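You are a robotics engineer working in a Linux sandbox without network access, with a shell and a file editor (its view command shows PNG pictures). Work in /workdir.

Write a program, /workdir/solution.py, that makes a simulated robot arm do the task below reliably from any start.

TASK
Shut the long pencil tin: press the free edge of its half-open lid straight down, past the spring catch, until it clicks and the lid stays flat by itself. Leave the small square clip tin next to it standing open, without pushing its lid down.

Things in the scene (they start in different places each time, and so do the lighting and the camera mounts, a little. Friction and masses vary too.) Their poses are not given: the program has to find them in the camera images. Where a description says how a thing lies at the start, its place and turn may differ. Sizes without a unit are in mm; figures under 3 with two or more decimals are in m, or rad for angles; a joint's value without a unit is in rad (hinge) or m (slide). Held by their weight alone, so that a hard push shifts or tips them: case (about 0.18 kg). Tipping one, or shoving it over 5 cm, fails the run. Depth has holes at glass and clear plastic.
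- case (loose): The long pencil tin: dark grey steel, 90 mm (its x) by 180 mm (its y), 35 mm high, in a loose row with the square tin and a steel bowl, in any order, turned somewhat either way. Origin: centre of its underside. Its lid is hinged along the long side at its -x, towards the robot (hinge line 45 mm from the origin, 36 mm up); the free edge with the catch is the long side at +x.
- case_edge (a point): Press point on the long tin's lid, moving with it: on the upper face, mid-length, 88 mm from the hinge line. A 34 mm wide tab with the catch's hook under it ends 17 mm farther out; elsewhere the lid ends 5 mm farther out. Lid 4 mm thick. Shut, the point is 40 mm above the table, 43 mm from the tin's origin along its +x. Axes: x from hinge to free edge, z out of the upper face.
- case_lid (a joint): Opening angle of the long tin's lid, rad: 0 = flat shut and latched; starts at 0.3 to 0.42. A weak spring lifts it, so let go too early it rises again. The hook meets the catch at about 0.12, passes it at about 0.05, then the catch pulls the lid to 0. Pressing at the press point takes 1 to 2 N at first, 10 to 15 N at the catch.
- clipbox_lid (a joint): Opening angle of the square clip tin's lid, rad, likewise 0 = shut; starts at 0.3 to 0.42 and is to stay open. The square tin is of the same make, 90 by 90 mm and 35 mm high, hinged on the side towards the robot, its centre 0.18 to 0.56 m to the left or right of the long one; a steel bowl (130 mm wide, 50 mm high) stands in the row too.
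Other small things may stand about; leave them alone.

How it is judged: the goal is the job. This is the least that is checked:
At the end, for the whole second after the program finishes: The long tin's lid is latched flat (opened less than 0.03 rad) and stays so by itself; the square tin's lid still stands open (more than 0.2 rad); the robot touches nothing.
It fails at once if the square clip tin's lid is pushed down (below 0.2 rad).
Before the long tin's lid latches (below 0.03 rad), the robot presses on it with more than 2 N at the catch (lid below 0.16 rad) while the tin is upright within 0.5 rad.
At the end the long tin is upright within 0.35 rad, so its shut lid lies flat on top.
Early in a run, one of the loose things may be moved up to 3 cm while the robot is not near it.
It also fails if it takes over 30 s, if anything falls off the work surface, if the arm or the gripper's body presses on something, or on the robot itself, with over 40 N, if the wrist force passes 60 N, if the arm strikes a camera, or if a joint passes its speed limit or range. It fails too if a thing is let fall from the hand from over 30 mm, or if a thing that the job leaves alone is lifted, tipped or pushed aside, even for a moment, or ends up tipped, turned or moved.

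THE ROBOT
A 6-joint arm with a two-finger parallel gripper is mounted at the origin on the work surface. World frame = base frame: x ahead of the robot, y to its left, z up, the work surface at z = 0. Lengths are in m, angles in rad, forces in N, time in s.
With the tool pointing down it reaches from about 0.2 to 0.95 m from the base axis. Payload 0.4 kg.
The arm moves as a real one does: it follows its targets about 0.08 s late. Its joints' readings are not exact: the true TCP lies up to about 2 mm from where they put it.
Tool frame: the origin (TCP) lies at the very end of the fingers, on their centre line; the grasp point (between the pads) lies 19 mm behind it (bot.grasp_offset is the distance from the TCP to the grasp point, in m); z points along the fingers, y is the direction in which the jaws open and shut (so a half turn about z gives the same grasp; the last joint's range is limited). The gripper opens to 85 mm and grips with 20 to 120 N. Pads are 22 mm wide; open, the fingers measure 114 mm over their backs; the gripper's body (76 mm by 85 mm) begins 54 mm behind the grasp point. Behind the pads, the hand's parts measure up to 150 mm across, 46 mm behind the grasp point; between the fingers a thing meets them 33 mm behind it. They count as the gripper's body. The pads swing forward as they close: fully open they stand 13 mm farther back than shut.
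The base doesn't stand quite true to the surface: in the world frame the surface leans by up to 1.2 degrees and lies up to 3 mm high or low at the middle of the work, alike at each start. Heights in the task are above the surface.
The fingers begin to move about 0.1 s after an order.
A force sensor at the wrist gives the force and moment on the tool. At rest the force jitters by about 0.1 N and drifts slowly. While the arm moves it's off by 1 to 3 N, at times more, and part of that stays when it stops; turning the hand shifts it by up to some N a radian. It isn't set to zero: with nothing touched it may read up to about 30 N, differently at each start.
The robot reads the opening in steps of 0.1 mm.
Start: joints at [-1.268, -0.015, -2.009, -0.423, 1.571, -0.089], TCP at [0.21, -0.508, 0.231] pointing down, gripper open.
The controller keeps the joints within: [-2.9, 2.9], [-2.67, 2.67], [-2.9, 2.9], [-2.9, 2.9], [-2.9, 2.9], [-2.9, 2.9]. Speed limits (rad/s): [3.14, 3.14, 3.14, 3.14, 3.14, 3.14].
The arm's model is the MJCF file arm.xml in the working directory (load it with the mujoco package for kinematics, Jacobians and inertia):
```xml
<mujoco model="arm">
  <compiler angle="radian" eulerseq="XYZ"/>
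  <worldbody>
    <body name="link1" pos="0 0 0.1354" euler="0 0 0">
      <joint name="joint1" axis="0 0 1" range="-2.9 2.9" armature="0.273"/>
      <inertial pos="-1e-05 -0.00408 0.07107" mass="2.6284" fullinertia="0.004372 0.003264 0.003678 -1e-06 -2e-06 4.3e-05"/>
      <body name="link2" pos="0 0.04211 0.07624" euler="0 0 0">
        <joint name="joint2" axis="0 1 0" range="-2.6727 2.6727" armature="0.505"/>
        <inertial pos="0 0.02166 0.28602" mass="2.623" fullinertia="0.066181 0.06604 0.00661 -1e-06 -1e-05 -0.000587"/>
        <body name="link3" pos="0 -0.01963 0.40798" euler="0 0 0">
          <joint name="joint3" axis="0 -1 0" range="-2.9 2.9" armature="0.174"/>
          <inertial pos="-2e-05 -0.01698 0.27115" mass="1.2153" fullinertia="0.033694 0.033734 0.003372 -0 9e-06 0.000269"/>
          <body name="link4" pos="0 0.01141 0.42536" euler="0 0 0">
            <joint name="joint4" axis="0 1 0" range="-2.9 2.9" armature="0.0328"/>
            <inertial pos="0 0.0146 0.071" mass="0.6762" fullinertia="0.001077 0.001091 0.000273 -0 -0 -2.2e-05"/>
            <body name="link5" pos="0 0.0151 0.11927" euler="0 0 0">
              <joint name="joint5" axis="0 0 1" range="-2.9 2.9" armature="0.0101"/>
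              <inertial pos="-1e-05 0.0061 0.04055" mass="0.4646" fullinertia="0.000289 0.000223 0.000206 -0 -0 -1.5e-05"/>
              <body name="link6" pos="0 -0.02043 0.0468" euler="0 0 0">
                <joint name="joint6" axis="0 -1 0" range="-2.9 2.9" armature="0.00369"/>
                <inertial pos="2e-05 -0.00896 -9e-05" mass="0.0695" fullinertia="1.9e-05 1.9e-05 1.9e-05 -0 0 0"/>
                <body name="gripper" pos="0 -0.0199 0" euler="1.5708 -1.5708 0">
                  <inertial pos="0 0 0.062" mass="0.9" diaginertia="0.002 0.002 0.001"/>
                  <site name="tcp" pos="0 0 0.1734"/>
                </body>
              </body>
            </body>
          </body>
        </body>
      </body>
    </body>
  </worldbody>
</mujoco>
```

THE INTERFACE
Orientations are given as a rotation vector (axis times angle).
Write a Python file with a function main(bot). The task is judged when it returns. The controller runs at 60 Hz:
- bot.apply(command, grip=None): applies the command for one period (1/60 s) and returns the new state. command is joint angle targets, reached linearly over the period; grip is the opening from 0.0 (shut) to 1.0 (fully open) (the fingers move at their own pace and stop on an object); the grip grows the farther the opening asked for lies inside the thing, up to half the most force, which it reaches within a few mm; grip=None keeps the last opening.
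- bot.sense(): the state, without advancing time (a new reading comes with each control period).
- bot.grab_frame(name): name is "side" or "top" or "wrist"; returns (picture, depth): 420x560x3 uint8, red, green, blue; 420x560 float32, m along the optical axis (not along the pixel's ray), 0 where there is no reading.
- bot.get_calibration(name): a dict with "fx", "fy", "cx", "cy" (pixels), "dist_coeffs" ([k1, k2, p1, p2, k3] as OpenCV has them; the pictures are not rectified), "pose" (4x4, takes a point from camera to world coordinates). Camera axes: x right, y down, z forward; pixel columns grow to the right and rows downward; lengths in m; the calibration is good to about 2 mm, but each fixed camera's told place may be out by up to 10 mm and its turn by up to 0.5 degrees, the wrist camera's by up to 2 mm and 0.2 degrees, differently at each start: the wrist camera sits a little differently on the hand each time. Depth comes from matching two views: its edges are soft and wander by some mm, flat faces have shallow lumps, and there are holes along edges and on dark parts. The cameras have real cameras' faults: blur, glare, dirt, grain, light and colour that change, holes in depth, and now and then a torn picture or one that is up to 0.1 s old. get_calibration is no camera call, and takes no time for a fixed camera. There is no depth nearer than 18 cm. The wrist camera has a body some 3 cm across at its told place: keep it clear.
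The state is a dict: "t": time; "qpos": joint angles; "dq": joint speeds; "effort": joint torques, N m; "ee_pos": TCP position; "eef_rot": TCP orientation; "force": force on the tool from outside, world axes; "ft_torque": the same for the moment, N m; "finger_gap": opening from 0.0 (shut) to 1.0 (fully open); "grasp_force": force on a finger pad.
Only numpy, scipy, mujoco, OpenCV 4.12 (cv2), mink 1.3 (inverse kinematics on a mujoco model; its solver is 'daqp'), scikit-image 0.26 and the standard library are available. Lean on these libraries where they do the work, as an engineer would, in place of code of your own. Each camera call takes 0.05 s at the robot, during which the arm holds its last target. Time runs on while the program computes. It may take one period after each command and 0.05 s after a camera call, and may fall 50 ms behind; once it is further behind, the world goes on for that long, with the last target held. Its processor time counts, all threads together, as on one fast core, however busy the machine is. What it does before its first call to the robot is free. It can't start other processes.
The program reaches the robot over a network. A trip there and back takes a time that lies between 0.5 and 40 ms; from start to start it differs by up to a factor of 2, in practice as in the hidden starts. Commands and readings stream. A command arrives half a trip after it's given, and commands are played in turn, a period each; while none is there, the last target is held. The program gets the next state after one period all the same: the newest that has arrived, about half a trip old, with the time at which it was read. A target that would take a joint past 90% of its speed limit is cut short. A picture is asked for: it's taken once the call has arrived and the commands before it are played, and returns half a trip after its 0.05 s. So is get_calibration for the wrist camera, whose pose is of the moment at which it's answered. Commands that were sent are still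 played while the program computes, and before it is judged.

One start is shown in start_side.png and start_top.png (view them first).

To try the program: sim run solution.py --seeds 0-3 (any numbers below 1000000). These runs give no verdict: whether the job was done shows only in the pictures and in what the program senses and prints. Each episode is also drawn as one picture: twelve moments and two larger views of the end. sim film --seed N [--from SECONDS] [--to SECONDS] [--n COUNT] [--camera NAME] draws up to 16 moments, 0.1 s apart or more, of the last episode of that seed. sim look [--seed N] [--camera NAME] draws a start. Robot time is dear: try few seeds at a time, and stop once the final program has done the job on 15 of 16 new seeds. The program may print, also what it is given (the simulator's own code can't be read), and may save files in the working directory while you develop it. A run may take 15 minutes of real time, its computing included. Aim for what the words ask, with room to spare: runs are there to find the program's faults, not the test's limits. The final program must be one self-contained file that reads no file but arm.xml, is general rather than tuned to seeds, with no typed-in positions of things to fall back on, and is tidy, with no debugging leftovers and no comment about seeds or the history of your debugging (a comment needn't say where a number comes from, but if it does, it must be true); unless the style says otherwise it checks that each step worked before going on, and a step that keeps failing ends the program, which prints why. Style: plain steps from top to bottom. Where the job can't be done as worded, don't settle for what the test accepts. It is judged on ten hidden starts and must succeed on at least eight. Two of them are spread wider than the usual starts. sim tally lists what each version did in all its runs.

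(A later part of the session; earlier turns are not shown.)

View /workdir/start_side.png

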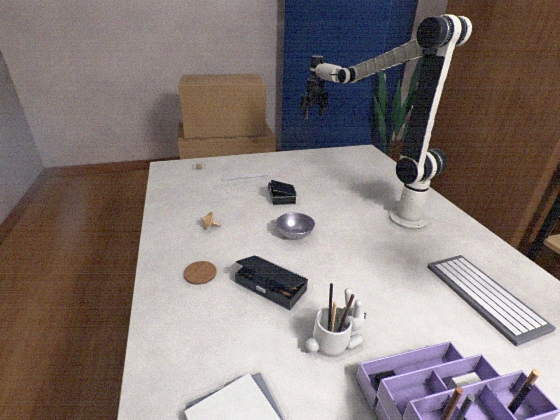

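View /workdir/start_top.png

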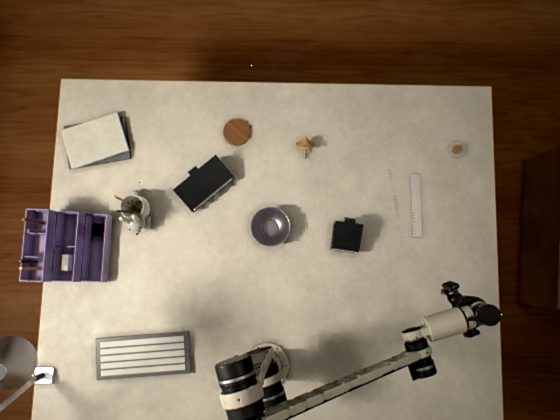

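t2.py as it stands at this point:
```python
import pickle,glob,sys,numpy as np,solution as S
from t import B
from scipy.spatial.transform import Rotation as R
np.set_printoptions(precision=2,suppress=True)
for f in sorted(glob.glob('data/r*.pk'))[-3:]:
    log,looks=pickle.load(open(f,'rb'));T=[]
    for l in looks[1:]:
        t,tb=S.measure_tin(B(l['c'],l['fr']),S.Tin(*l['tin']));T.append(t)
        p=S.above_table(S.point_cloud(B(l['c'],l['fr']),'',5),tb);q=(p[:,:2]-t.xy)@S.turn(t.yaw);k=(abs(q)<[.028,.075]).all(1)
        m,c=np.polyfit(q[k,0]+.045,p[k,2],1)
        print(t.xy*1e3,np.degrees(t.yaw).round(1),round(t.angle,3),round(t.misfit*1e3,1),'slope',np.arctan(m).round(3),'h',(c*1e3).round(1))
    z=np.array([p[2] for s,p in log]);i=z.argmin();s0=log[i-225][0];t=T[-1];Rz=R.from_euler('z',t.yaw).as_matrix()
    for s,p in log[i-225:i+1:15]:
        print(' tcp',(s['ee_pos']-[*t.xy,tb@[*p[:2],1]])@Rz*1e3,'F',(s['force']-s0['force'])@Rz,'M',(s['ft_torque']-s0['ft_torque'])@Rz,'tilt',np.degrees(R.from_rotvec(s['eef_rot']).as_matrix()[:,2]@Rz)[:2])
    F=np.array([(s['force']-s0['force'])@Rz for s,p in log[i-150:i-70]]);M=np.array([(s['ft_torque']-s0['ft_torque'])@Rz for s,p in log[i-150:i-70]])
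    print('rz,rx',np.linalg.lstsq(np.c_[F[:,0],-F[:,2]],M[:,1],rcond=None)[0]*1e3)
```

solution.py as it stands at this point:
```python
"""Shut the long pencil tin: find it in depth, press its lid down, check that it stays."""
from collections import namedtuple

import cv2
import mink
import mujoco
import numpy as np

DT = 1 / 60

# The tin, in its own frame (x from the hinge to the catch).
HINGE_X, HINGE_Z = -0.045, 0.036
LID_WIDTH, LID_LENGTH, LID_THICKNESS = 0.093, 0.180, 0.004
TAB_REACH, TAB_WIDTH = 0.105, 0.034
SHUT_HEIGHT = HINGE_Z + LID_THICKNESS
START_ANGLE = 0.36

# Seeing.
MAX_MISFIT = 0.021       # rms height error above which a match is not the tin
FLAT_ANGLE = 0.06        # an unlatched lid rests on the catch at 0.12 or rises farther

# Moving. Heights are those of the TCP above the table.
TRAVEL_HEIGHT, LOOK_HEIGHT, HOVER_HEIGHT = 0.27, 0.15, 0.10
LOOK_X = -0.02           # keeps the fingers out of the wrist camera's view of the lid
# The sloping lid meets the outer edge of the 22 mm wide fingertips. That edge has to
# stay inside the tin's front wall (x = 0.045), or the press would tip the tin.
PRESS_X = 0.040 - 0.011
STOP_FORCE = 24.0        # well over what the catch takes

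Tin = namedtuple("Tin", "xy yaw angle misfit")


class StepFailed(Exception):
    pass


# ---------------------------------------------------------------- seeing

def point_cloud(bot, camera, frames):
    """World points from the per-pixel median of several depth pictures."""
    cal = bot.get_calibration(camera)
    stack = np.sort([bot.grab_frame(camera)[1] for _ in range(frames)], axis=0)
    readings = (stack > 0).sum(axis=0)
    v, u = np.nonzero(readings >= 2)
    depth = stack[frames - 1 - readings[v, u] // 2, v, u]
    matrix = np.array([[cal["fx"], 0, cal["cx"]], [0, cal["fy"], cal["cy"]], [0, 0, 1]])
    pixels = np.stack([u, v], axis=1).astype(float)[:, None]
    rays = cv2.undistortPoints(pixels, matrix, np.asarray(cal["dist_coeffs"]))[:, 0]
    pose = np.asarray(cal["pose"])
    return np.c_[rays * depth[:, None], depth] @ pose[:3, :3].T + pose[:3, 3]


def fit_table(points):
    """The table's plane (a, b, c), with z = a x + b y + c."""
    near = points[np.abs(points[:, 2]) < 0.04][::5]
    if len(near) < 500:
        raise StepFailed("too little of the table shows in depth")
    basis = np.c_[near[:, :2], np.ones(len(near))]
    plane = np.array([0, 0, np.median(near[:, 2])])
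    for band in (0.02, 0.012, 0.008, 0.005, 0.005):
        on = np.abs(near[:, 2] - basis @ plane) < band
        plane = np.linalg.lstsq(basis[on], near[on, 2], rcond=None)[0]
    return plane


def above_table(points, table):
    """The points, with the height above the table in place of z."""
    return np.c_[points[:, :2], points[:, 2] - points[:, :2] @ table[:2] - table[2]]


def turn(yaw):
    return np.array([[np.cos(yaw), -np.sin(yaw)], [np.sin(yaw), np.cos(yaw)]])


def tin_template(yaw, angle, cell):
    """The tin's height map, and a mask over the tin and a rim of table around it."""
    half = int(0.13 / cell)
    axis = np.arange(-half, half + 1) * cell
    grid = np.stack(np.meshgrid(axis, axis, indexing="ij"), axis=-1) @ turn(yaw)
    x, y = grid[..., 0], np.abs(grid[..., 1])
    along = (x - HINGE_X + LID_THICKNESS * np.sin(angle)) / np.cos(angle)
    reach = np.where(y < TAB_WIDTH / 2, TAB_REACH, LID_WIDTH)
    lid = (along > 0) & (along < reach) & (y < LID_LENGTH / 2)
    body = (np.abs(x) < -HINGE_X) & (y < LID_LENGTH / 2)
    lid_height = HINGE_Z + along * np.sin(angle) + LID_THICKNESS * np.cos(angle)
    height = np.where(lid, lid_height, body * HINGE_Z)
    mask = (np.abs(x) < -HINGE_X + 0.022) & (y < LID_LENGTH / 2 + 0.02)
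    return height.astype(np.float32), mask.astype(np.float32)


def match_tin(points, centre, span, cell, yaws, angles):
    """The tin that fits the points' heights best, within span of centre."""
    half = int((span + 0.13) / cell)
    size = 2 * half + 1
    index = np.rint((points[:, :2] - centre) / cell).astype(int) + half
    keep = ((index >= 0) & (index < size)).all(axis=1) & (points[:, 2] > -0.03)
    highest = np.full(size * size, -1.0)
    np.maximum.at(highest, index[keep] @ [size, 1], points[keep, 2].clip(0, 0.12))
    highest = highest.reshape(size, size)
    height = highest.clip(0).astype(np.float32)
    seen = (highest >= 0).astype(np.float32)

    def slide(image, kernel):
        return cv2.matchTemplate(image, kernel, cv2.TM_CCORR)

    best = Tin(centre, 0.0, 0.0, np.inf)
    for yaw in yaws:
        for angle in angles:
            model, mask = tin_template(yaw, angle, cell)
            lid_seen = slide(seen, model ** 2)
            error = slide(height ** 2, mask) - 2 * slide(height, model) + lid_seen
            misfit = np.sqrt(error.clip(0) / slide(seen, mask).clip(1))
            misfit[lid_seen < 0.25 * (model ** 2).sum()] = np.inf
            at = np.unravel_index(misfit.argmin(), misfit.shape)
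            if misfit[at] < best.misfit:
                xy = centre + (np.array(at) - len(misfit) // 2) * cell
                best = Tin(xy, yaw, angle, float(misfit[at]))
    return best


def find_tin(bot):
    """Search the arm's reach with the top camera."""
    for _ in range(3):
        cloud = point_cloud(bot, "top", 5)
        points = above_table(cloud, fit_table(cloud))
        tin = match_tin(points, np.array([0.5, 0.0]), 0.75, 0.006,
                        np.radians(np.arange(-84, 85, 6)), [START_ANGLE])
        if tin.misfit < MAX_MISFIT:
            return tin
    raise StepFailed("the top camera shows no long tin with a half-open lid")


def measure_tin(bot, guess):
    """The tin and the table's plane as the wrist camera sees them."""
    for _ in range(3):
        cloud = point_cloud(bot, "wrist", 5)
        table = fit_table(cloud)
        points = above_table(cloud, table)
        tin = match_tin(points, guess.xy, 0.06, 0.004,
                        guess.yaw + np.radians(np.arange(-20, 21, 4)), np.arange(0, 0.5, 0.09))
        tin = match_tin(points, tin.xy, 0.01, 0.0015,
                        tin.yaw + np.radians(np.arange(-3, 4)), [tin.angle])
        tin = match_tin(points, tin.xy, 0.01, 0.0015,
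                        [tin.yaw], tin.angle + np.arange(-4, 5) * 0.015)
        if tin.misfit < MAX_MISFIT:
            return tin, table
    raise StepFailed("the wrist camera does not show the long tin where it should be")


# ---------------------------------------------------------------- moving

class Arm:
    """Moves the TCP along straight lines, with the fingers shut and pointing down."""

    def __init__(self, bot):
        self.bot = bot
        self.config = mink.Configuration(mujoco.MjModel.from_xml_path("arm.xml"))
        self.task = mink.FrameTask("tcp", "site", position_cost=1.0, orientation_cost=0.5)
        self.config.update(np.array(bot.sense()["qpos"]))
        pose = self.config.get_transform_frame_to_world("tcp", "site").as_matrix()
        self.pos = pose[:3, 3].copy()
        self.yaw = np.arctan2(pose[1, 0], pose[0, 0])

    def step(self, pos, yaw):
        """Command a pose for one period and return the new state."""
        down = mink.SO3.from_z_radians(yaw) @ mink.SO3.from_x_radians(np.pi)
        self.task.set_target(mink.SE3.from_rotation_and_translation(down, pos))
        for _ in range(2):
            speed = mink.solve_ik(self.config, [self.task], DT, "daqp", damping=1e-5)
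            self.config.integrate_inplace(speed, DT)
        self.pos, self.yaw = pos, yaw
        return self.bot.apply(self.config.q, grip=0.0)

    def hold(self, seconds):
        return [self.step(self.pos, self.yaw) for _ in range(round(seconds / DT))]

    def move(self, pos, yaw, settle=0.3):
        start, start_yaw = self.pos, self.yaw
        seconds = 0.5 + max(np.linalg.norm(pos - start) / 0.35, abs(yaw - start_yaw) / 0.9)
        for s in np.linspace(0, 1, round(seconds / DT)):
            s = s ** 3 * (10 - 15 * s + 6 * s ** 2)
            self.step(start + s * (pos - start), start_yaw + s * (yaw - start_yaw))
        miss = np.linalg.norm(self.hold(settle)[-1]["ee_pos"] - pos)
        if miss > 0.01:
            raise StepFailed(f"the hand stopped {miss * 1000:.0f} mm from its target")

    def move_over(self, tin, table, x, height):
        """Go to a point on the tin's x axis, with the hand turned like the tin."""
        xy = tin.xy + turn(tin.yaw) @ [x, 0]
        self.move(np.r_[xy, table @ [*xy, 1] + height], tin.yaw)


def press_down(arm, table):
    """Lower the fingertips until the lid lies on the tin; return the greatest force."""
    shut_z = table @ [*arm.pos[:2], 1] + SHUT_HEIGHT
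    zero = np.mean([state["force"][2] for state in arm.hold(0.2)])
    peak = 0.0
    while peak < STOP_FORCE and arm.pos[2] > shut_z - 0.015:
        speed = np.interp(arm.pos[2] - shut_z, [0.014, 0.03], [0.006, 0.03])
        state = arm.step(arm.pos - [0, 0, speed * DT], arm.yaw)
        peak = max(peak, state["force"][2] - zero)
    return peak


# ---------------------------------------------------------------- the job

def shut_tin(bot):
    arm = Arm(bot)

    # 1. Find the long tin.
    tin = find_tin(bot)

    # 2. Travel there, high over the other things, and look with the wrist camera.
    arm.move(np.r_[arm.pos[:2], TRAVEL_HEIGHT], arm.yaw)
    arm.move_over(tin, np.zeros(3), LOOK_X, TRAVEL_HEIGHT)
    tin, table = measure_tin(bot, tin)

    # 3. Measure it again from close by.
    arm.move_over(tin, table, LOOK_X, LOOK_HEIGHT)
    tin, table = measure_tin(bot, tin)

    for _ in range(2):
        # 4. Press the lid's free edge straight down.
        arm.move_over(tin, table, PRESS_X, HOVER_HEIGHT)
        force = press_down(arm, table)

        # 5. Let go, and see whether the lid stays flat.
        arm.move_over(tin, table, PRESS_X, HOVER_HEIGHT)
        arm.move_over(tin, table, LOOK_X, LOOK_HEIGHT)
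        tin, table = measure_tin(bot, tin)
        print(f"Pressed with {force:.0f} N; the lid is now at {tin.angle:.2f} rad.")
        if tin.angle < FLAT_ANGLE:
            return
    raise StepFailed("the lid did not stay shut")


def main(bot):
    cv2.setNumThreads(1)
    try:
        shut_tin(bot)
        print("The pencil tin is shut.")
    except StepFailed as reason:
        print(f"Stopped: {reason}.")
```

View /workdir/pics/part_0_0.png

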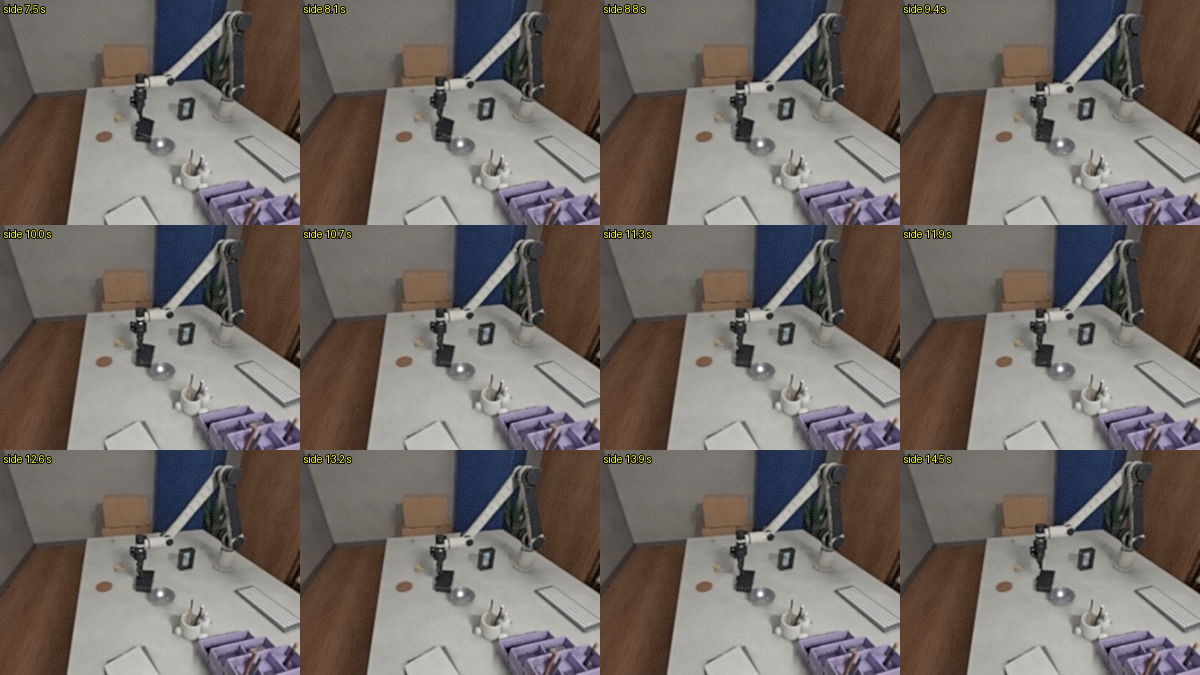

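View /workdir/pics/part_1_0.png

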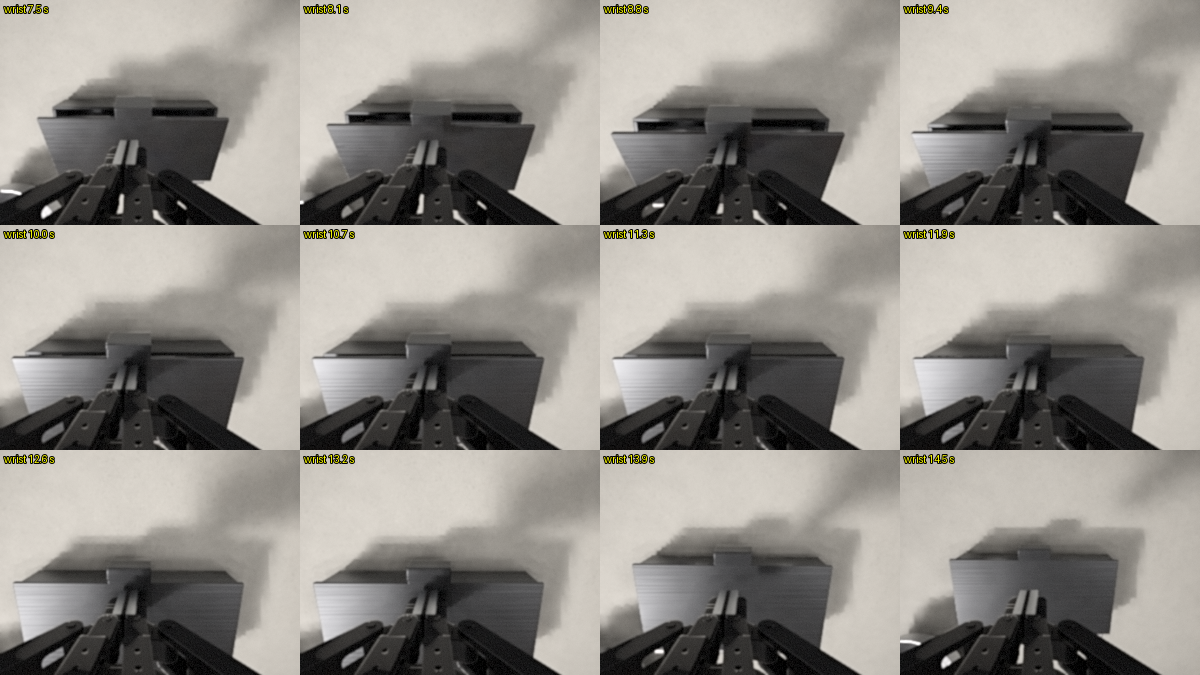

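```bash
cd /workdir; python3 - <<'E'
s=open('solution.py').read()
a=s.index('def press_down');b=s.index('# ---------------------------------------------------------------- the job')
s=s[:a]+'''def press_down(arm, table):
    """Press the lid past its catch and ease off; return whether it was felt to seat.

    The arm flexes under load, so progress is read from the measured height, and the
    target gives way to any sideways force to keep the push vertical.
    """
    line = arm.pos[:2]
    shut_z = table @ [*line, 1] + SHUT_HEIGHT
    zero = np.mean([state["force"] for state in arm.hold(0.2)], axis=0)

    def advance(speed, force):
        give = GIVE * DT * force[:2] * (force[2] > TOUCH_FORCE)
        xy = np.clip(arm.pos[:2] + give, line - MAX_GIVE, line + MAX_GIVE)
        state = arm.step(np.r_[xy, arm.pos[2] + speed * DT], arm.yaw)
        return state["ee_pos"][2], state["force"] - zero

    force, loaded_heights, seated = np.zeros(3), [], False
    while not seated and np.linalg.norm(force) < MAX_FORCE and arm.pos[2] > shut_z - MAX_FLEX:
        z, force = advance(-np.interp(arm.pos[2] - shut_z, [0.012, 0.03], [0.01, 0.04]), force)
        if force[2] > TOUCH_FORCE and z < shut_z + 0.015:
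            loaded_heights.append(z)
            still = len(loaded_heights) > 12 and loaded_heights[-12] - z < 0.0003
            seated = still and loaded_heights[0] - z > CATCH_TRAVEL and force[2] > SEAT_FORCE

    while force[2] > TOUCH_FORCE and arm.pos[2] < shut_z + 0.015:
        _, force = advance(0.012, force)
    return seated


'''+s[b:]
s=s.replace('''STOP_FORCE = 24.0        # well over what the catch takes
''','''
# Pressing.
TOUCH_FORCE, SEAT_FORCE, MAX_FORCE = 3.0, 10.0, 33.0
CATCH_TRAVEL = 0.007     # descent from meeting the catch to being past it
MAX_FLEX = 0.03          # how far the target may sink below the shut lid
GIVE, MAX_GIVE = 0.005, 0.02   # sideways: m/s for each N, and m in all
''')
s=s.replace('force = press_down','seated = press_down').replace('''print(f"Pressed with {force:.0f} N; the lid is now at {tin.angle:.2f} rad.")''','''print(f"Felt the lid seat: {seated}. It is now seen at {tin.angle:.2f} rad.")''')
open('solution.py','w').write(s)
E
cat solution.py hook.py > dev.py; sim run dev.py --seeds 3-5; python3 show.py 3; python3 t2.py
```

View /workdir/m.png

```text
seed 3: ran (15.83 s, 0.97 s of it while the program computed)
  peaks (forces smoothed over 0.04 s; joint_speed as a share of its limit): {'wrist_N': 23.42, 'joint_speed': 0.26}
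  printed:
    0.4s find_tin xy=[ 506. -204.] yaw=6.0 a=0.360 mis=15.1 
    4.2s measure_tin xy=[ 499. -192.] yaw=1.0 a=0.330 mis=13.1 (array([ 0.0061,  0.0064, -0.0014]), np.float64(0.4))
    5.9s measure_tin xy=[ 500. -192.] yaw=1.0 a=0.330 mis=14.4 (array([ 0.0055,  0.0071, -0.001 ]), np.float64(0.4))
    14.5s measure_tin xy=[ 493.5 -190.5] yaw=1.0 a=-0.015 mis=11.7 (array([ 0.0049,  0.0066, -0.0009]), np.float64(0.2))
    Felt the lid seat: True. It is now seen at -0.01 rad.
    The pencil tin is shut.
    data/r1799216368415274603.pk
seed 4: ran (17.02 s, 0.93 s of it while the program computed)
  peaks (forces smoothed over 0.04 s; joint_speed as a share of its limit): {'wrist_N': 22.65, 'joint_speed': 0.41}
  printed:
    0.5s find_tin xy=[644. 234.] yaw=-42.0 a=0.360 mis=15.3 
    5.2s measure_tin xy=[645.  235.5] yaw=-43.0 a=0.345 mis=13.2 (array([ 0.0054,  0.0099, -0.0034]), np.float64(2.4))
    6.9s measure_tin xy=[645.  234.5] yaw=-44.0 a=0.345 mis=15.0 (array([ 0.0061,  0.0085, -0.0034]), np.float64(2.5))
    15.7s measure_tin xy=[637.  238.5] yaw=-45.0 a=0.000 mis=10.9 (array([ 0.0055,  0.0087, -0.0034]), np.float64(2.2))
    Felt the lid seat: True. It is now seen at 0.00 rad.
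    The pencil tin is shut.
    data/r1799216369997469884.pk
seed 5: ran (15.75 s, 0.98 s of it while the program computed)
  peaks (forces smoothed over 0.04 s; joint_speed as a share of its limit): {'wrist_N': 22.52, 'joint_speed': 0.38}
  printed:
    0.5s find_tin xy=[506. -12.] yaw=-36.0 a=0.360 mis=13.8 
    4.4s measure_tin xy=[507.  -15.5] yaw=-37.0 a=0.390 mis=14.3 (array([ 0.006 ,  0.0068, -0.004 ]), np.float64(-1.1))
    6.2s measure_tin xy=[507. -15.] yaw=-37.0 a=0.360 mis=15.5 (array([ 0.0068,  0.0068, -0.0039]), np.float64(-0.6))
    14.4s measure_tin xy=[500. -12.] yaw=-37.0 a=0.000 mis=12.1 (array([ 0.0063,  0.007 , -0.0038]), np.float64(-0.8))
    Felt the lid seat: True. It is now seen at 0.00 rad.
    The pencil tin is shut.
    data/r1799216368112790346.pk
seed 3 drawn, picture: /workdir/pics/film_10_3.png
seed 4 drawn, picture: /workdir/pics/film_10_4.png
seed 5 drawn, picture: /workdir/pics/film_10_5.png
3 run
[508. -15.] -37.0 0.39 14.4 slope 0.406 h 41.0
[507.  -14.5] -37.0 0.36 15.5 slope 0.411 h 40.0
[499.5 -11.5] -37.0 0.0 12.2 slope -0.014 h 40.4
 tcp [36.44  2.17 99.96] F [0. 0. 0.] M [0. 0. 0.] tilt [-0.04  0.03]
 tcp [ 36.74   2.24 100.2 ] F [ 0.61 -1.37  0.1 ] M [-0.11 -0.04  0.  ] tilt [-0.01  0.03]
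 tcp [38.55  3.22 93.45] F [ 0.6  -0.76  0.07] M [-0.09 -0.06 -0.01] tilt [0.2  0.13]
 tcp [37.31  2.48 82.01] F [ 1.36 -0.76  0.14] M [-0.09 -0.05 -0.01] tilt [0.05 0.03]
 tcp [37.85  2.08 72.33] F [ 1.37 -0.49  1.6 ] M [-0.01 -0.15 -0.01] tilt [ 0.17 -0.03]
 tcp [37.82  1.27 63.3 ] F [ 1.63 -0.3   1.2 ] M [-0.03 -0.22 -0.02] tilt [ 0.15 -0.15]
 tcp [37.81  0.87 57.29] F [ 1.53 -0.41  1.85] M [-0.  -0.2 -0. ] tilt [ 0.06 -0.05]
 tcp [37.88  0.66 53.44] F [ 1.62 -0.7   1.96] M [-0.05 -0.23  0.  ] tilt [ 0.02 -0.02]
 tcp [37.74  0.77 50.77] F [ 1.39 -0.84  2.45] M [-0.1  -0.22 -0.03] tilt [ 0.01 -0.02]
 tcp [38.02  1.56 49.5 ] F [-0.67 -2.41  8.45] M [-0.35  0.19 -0.02] tilt [0.19 0.07]
 tcp [37.94  1.5  49.15] F [-0.16 -2.08 12.75] M [-0.28  0.05 -0.02] tilt [0.51 0.24]
 tcp [37.98  1.53 49.  ] F [-0.4  -1.92 17.3 ] M [-0.32  0.03 -0.03] tilt [0.85 0.42]
 tcp [38.01  1.45 48.66] F [ 0.89 -0.93 17.98] M [-0.09 -0.23 -0.04] tilt [1.3  0.69]
 tcp [38.14  1.47 47.61] F [ 1.25 -0.59 20.56] M [-0.01 -0.34 -0.03] tilt [1.5  0.81]
 tcp [38.16  1.33 44.46] F [ 4.43  0.65 14.59] M [ 0.17 -0.84 -0.04] tilt [1.44 0.76]
 tcp [36.7   1.01 40.04] F [-2.99 -3.55 21.73] M [-0.56  0.68 -0.02] tilt [1.08 0.6 ]
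rz,rx [-139.25   -5.84]
[ 500. -192.] 1.0 0.33 13.1 slope 0.327 h 42.6
[ 500. -192.] 1.0 0.33 14.4 slope 0.367 h 40.1
[ 493.5 -190.5] 1.0 -0.015 11.7 slope -0.021 h 40.7
 tcp [36.08 -1.82 99.48] F [0. 0. 0.] M [0. 0. 0.] tilt [ 0.1  -0.04]
 tcp [36.9  -2.21 90.35] F [ 0.06  0.02 -0.29] M [ 0.02 -0.01 -0.  ] tilt [ 0.16 -0.07]
 tcp [35.86 -1.73 79.17] F [ 0.1  -0.08 -0.25] M [ 0.01 -0.03 -0.01] tilt [ 0.04 -0.02]
 tcp [35.88 -1.64 69.24] F [0.74 0.53 1.44] M [ 0.07 -0.15 -0.  ] tilt [ 0.07 -0.01]
 tcp [36.07 -1.8  61.72] F [ 1.09 -0.49  1.26] M [-0.03 -0.21 -0.01] tilt [ 0.09 -0.03]
 tcp [35.7  -1.63 56.18] F [ 1.28 -0.02  1.65] M [-0.01 -0.22 -0.01] tilt [ 0.03 -0.01]
 tcp [35.61 -1.58 52.71] F [1.23 0.3  1.64] M [-0.01 -0.21 -0.01] tilt [ 0.02 -0.  ]
 tcp [35.55 -1.59 50.13] F [1.34 0.19 1.65] M [ 0.01 -0.21 -0.01] tilt [ 0.01 -0.  ]
 tcp [35.54 -1.59 47.63] F [1.16 0.03 1.9 ] M [-0.02 -0.22 -0.  ] tilt [ 0.01 -0.  ]
 tcp [35.93 -1.78 46.93] F [-0.93  0.8   8.18] M [ 0.14  0.12 -0.01] tilt [ 0.25 -0.13]
 tcp [35.97 -1.79 46.66] F [-1.68  1.16 13.7 ] M [0.24 0.23 0.  ] tilt [ 0.57 -0.28]
 tcp [36.04 -1.81 46.46] F [-2.23  1.14 18.69] M [ 0.22  0.31 -0.01] tilt [ 0.9  -0.45]
 tcp [36.06 -1.75 46.12] F [-1.55  0.91 20.3 ] M [ 0.12  0.13 -0.01] tilt [ 1.37 -0.68]
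 tcp [36.21 -1.71 45.  ] F [-0.92  0.16 20.35] M [ 0.06 -0.11 -0.  ] tilt [ 1.56 -0.77]
 tcp [36.24 -1.56 41.95] F [ 4.86 -1.52 15.14] M [-0.25 -0.97 -0.01] tilt [ 1.52 -0.73]
 tcp [34.76 -1.06 37.44] F [-3.05  1.6  22.99] M [ 0.3   0.59 -0.02] tilt [ 1.13 -0.75]
rz,rx [-164.22    3.65]
[645. 236.] -43.0 0.345 13.1 slope 0.373 h 41.1
[646.5 235. ] -44.0 0.375 14.9 slope 0.389 h 40.5
[635.5 239. ] -46.0 -0.015 10.9 slope -0.012 h 40.0
 tcp [37.51  6.14 99.76] F [0. 0. 0.] M [0. 0. 0.] tilt [-0.12  0.2 ]
 tcp [38.44  6.72 90.82] F [-0.6  -0.12 -0.19] M [-0.01 -0.02  0.01] tilt [0.04 0.21]
 tcp [38.3   5.41 79.29] F [-0.05  0.24 -0.26] M [-0.03 -0.02 -0.01] tilt [0.   0.05]
 tcp [40.15  4.89 70.04] F [0.47 0.74 1.51] M [ 0.01 -0.14 -0.  ] tilt [ 0.33 -0.03]
 tcp [41.55  3.7  61.56] F [-0.21  0.52  1.83] M [ 0.09 -0.11 -0.01] tilt [ 0.11 -0.  ]
 tcp [40.66  3.81 56.11] F [ 0.08 -0.02  1.55] M [-0.04 -0.16 -0.01] tilt [ 0.05 -0.02]
 tcp [39.25  4.52 52.72] F [ 0.72 -0.02  1.99] M [-0.05 -0.17  0.  ] tilt [ 0.02 -0.01]
 tcp [38.83  4.79 50.21] F [ 0.84 -0.05  1.89] M [-0.03 -0.19  0.01] tilt [0.01 0.01]
 tcp [38.95  5.18 49.78] F [-0.48 -1.18  7.58] M [-0.26 -0.01 -0.01] tilt [0.14 0.25]
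 tcp [38.96  5.18 49.54] F [-0.64 -1.49 11.65] M [-0.27 -0.08 -0.  ] tilt [0.3  0.53]
 tcp [39.03  5.14 49.34] F [-0.84 -1.28 16.64] M [-0.23 -0.05  0.  ] tilt [0.48 0.83]
 tcp [39.06  5.13 48.96] F [-0.68 -0.55 18.07] M [-0.14 -0.09 -0.02] tilt [0.72 1.26]
 tcp [39.07  4.99 48.68] F [ 1.1   1.73 17.12] M [ 0.39 -0.39  0.01] tilt [0.86 1.5 ]
 tcp [39.16  5.14 47.72] F [-1.2  -0.39 19.32] M [-0.11 -0.12 -0.  ] tilt [0.91 1.59]
 tcp [39.28  4.42 44.18] F [ 1.38  2.41 12.88] M [ 0.39 -0.4  -0.02] tilt [0.86 1.53]
 tcp [38.48  3.13 39.81] F [-2.09 -3.92 21.75] M [-0.78  0.4  -0.  ] tilt [0.6  1.34]
rz,rx [-199.31   13.94]
```

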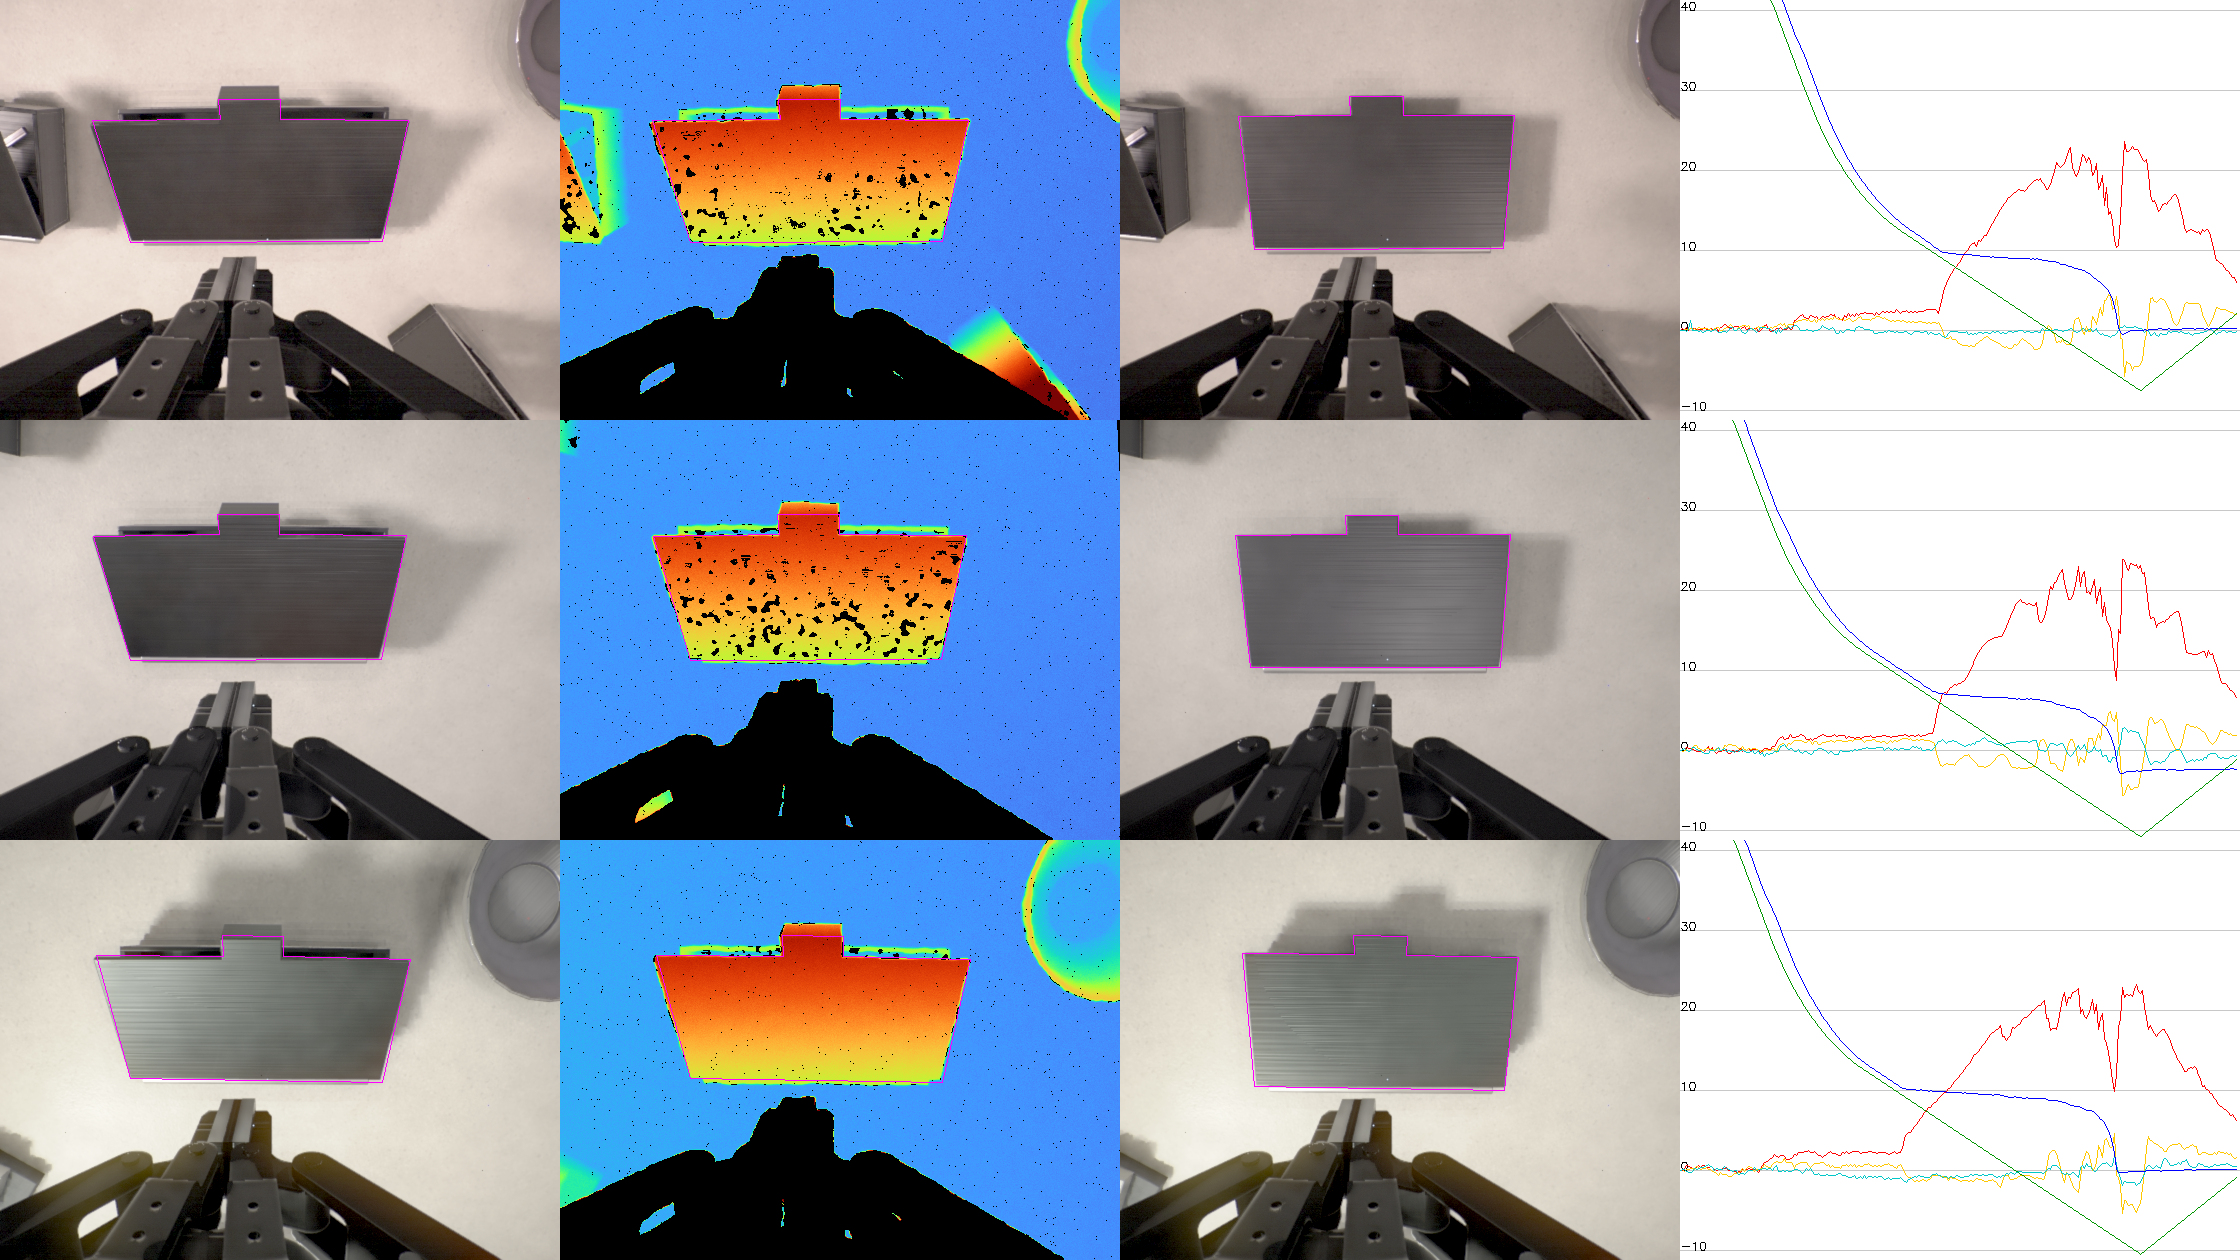

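```bash
cd /workdir; python3 - <<'E'
s=open('solution.py').read()
a=s.index('# The sloping lid meets');b=s.index('Tin = namedtuple')
s=s[:a]+'''
# Pressing.
PRESS_RADIUS = 0.086     # from the hinge; pressing beyond the front wall would tip the tin
TIP_HALF_WIDTH = 0.011   # the sloping lid meets the fingertips' outer edge
TOUCH_FORCE, FIRM_FORCE, MAX_FORCE = 4.0, 8.0, 35.0
CATCH_TRAVEL = 0.006     # descent from bearing on the catch to being past it
MAX_FLEX = 0.03          # how far the target may sink below the shut lid
GIVE = 0.005             # sideways speed for each newton of sideways force
MAX_GIVE = 0.02          # how far the target may stray sideways

'''+s[b:]
a=s.index('def press_down');b=s.index('# ---------------------------------------------------------------- the job')
s=s[:a]+'''def press_x(height):
    """Where on the tin's x axis the TCP is over the lid's free edge, at a given height."""
    rise = np.clip(height - HINGE_Z, LID_THICKNESS, PRESS_RADIUS * np.sin(WIDEST_ANGLE))
    return HINGE_X + np.sqrt(PRESS_RADIUS ** 2 - rise ** 2) - TIP_HALF_WIDTH


def press_down(arm, tin, table):
    """Press the lid past its catch and ease off; return whether it was felt to seat.

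    To keep the push vertical and not drag the tin, the fingertips go with the lid's edge
    as it swings, and give way to sideways force. The arm flexes under load, so progress
    is read from its measured height.
    """
    start = arm.pos[:2]
    table_z = table @ [*start, 1]
    shut_z = table_z + SHUT_HEIGHT
    zero = np.mean([state["force"] for state in arm.hold(0.2)], axis=0)

    def advance(speed, force):
        z = arm.pos[2] + speed * DT
        swing = turn(tin.yaw) @ [press_x(z - table_z) - press_x(arm.pos[2] - table_z), 0]
        give = GIVE * DT * force[:2] * (force[2] > TOUCH_FORCE)
        xy = np.clip(arm.pos[:2] + swing + give, start - MAX_GIVE, start + MAX_GIVE)
        state = arm.step(np.r_[xy, z], arm.yaw)
        return state["ee_pos"][2], state["force"] - zero

    force, heights, seated = np.zeros(3), [], False
    while not seated and np.linalg.norm(force) < MAX_FORCE and arm.pos[2] > shut_z - MAX_FLEX:
        speed = np.interp(arm.pos[2] - shut_z, [0.012, 0.03], [0.01, 0.04])
        z, force = advance(-speed, force)
        if force[2] > FIRM_FORCE:
            heights.append(z)
            still = len(heights) > 12 and heights[-12] - z < 0.0003
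            seated = still and heights[0] - z > CATCH_TRAVEL

    while force[2] > TOUCH_FORCE and arm.pos[2] < shut_z + 0.015:
        _, force = advance(0.015, force)
    return seated


'''+s[b:]
s=s.replace('START_ANGLE = 0.36','START_ANGLE, WIDEST_ANGLE = 0.36, 0.5').replace('np.arange(0, 0.5, 0.09))','\n                        np.arange(0, WIDEST_ANGLE, 0.09))').replace(', \n',',\n')
s=s.replace('PRESS_X','press_x(HOVER_HEIGHT)').replace('press_down(arm, table)','press_down(arm, tin, table)').replace("free edge straight down.","free edge down past the catch.")
s=s.replace('MAX_GIVE = 0.02 ','MAX_GIVE = 0.015')
open('solution.py','w').write(s)
E
cat solution.py hook.py > dev.py; sim run dev.py --seeds 6-8; python3 show.py 3
```

View /workdir/m.png

```text
seed 6: ran (16.33 s, 0.91 s of it while the program computed)
  peaks (forces smoothed over 0.04 s; joint_speed as a share of its limit): {'wrist_N': 25.79, 'joint_speed': 0.38}
  printed:
    0.4s find_tin xy=[536.  -6.] yaw=-12.0 a=0.360 mis=13.5 
    4.4s measure_tin xy=[537.  -2.] yaw=-15.0 a=0.345 mis=13.8 (array([ 0.0054,  0.0086, -0.0018]), np.float64(1.0))
    6.0s measure_tin xy=[538.  -2.] yaw=-15.0 a=0.345 mis=15.3 (array([ 0.0059,  0.0088, -0.0015]), np.float64(1.6))
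    14.9s measure_tin xy=[536.5  -3. ] yaw=-15.0 a=0.015 mis=11.3 (array([ 0.0056,  0.0091, -0.0015]), np.float64(1.4))
    Felt the lid seat: True. It is now seen at 0.01 rad.
    The pencil tin is shut.
    data/r1799217119848521439.pk
seed 7: ran (16.75 s, 0.93 s of it while the program computed)
  peaks (forces smoothed over 0.04 s; joint_speed as a share of its limit): {'wrist_N': 26.27, 'joint_speed': 0.36}
  printed:
    0.4s find_tin xy=[608.   0.] yaw=-18.0 a=0.360 mis=14.6 
    4.5s measure_tin xy=[605.    1.5] yaw=-19.0 a=0.300 mis=13.3 (array([ 0.0035,  0.0081, -0.0008]), np.float64(1.3))
    6.2s measure_tin xy=[606.   2.] yaw=-19.0 a=0.300 mis=14.8 (array([ 0.0036,  0.0088, -0.0006]), np.float64(1.7))
    15.4s measure_tin xy=[604.5   2.5] yaw=-19.0 a=0.000 mis=11.2 (array([ 0.0033,  0.009 , -0.0005]), np.float64(1.5))
    Felt the lid seat: True. It is now seen at 0.00 rad.
    The pencil tin is shut.
    data/r1799217120417749656.pk
seed 8: ran (17.12 s, 0.98 s of it while the program computed)
  peaks (forces smoothed over 0.04 s; joint_speed as a share of its limit): {'wrist_N': 24.51, 'joint_speed': 0.47}
  printed:
    0.4s find_tin xy=[524. 258.] yaw=24.0 a=0.360 mis=15.6 
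    5.1s measure_tin xy=[513.  256.5] yaw=22.0 a=0.285 mis=12.4 (array([ 0.0064,  0.007 , -0.0022]), np.float64(2.9))
    6.8s measure_tin xy=[514.  257.5] yaw=22.0 a=0.300 mis=14.3 (array([ 0.007 ,  0.0069, -0.0021]), np.float64(3.3))
    15.7s measure_tin xy=[511. 255.] yaw=22.0 a=-0.015 mis=11.3 (array([ 0.0067,  0.0068, -0.0021]), np.float64(3.1))
    Felt the lid seat: True. It is now seen at -0.01 rad.
    The pencil tin is shut.
    data/r1799217120009970435.pk
seed 6 drawn, picture: /workdir/pics/film_13_6.png
seed 7 drawn, picture: /workdir/pics/film_13_7.png
seed 8 drawn, picture: /workdir/pics/film_13_8.png
3 run
```

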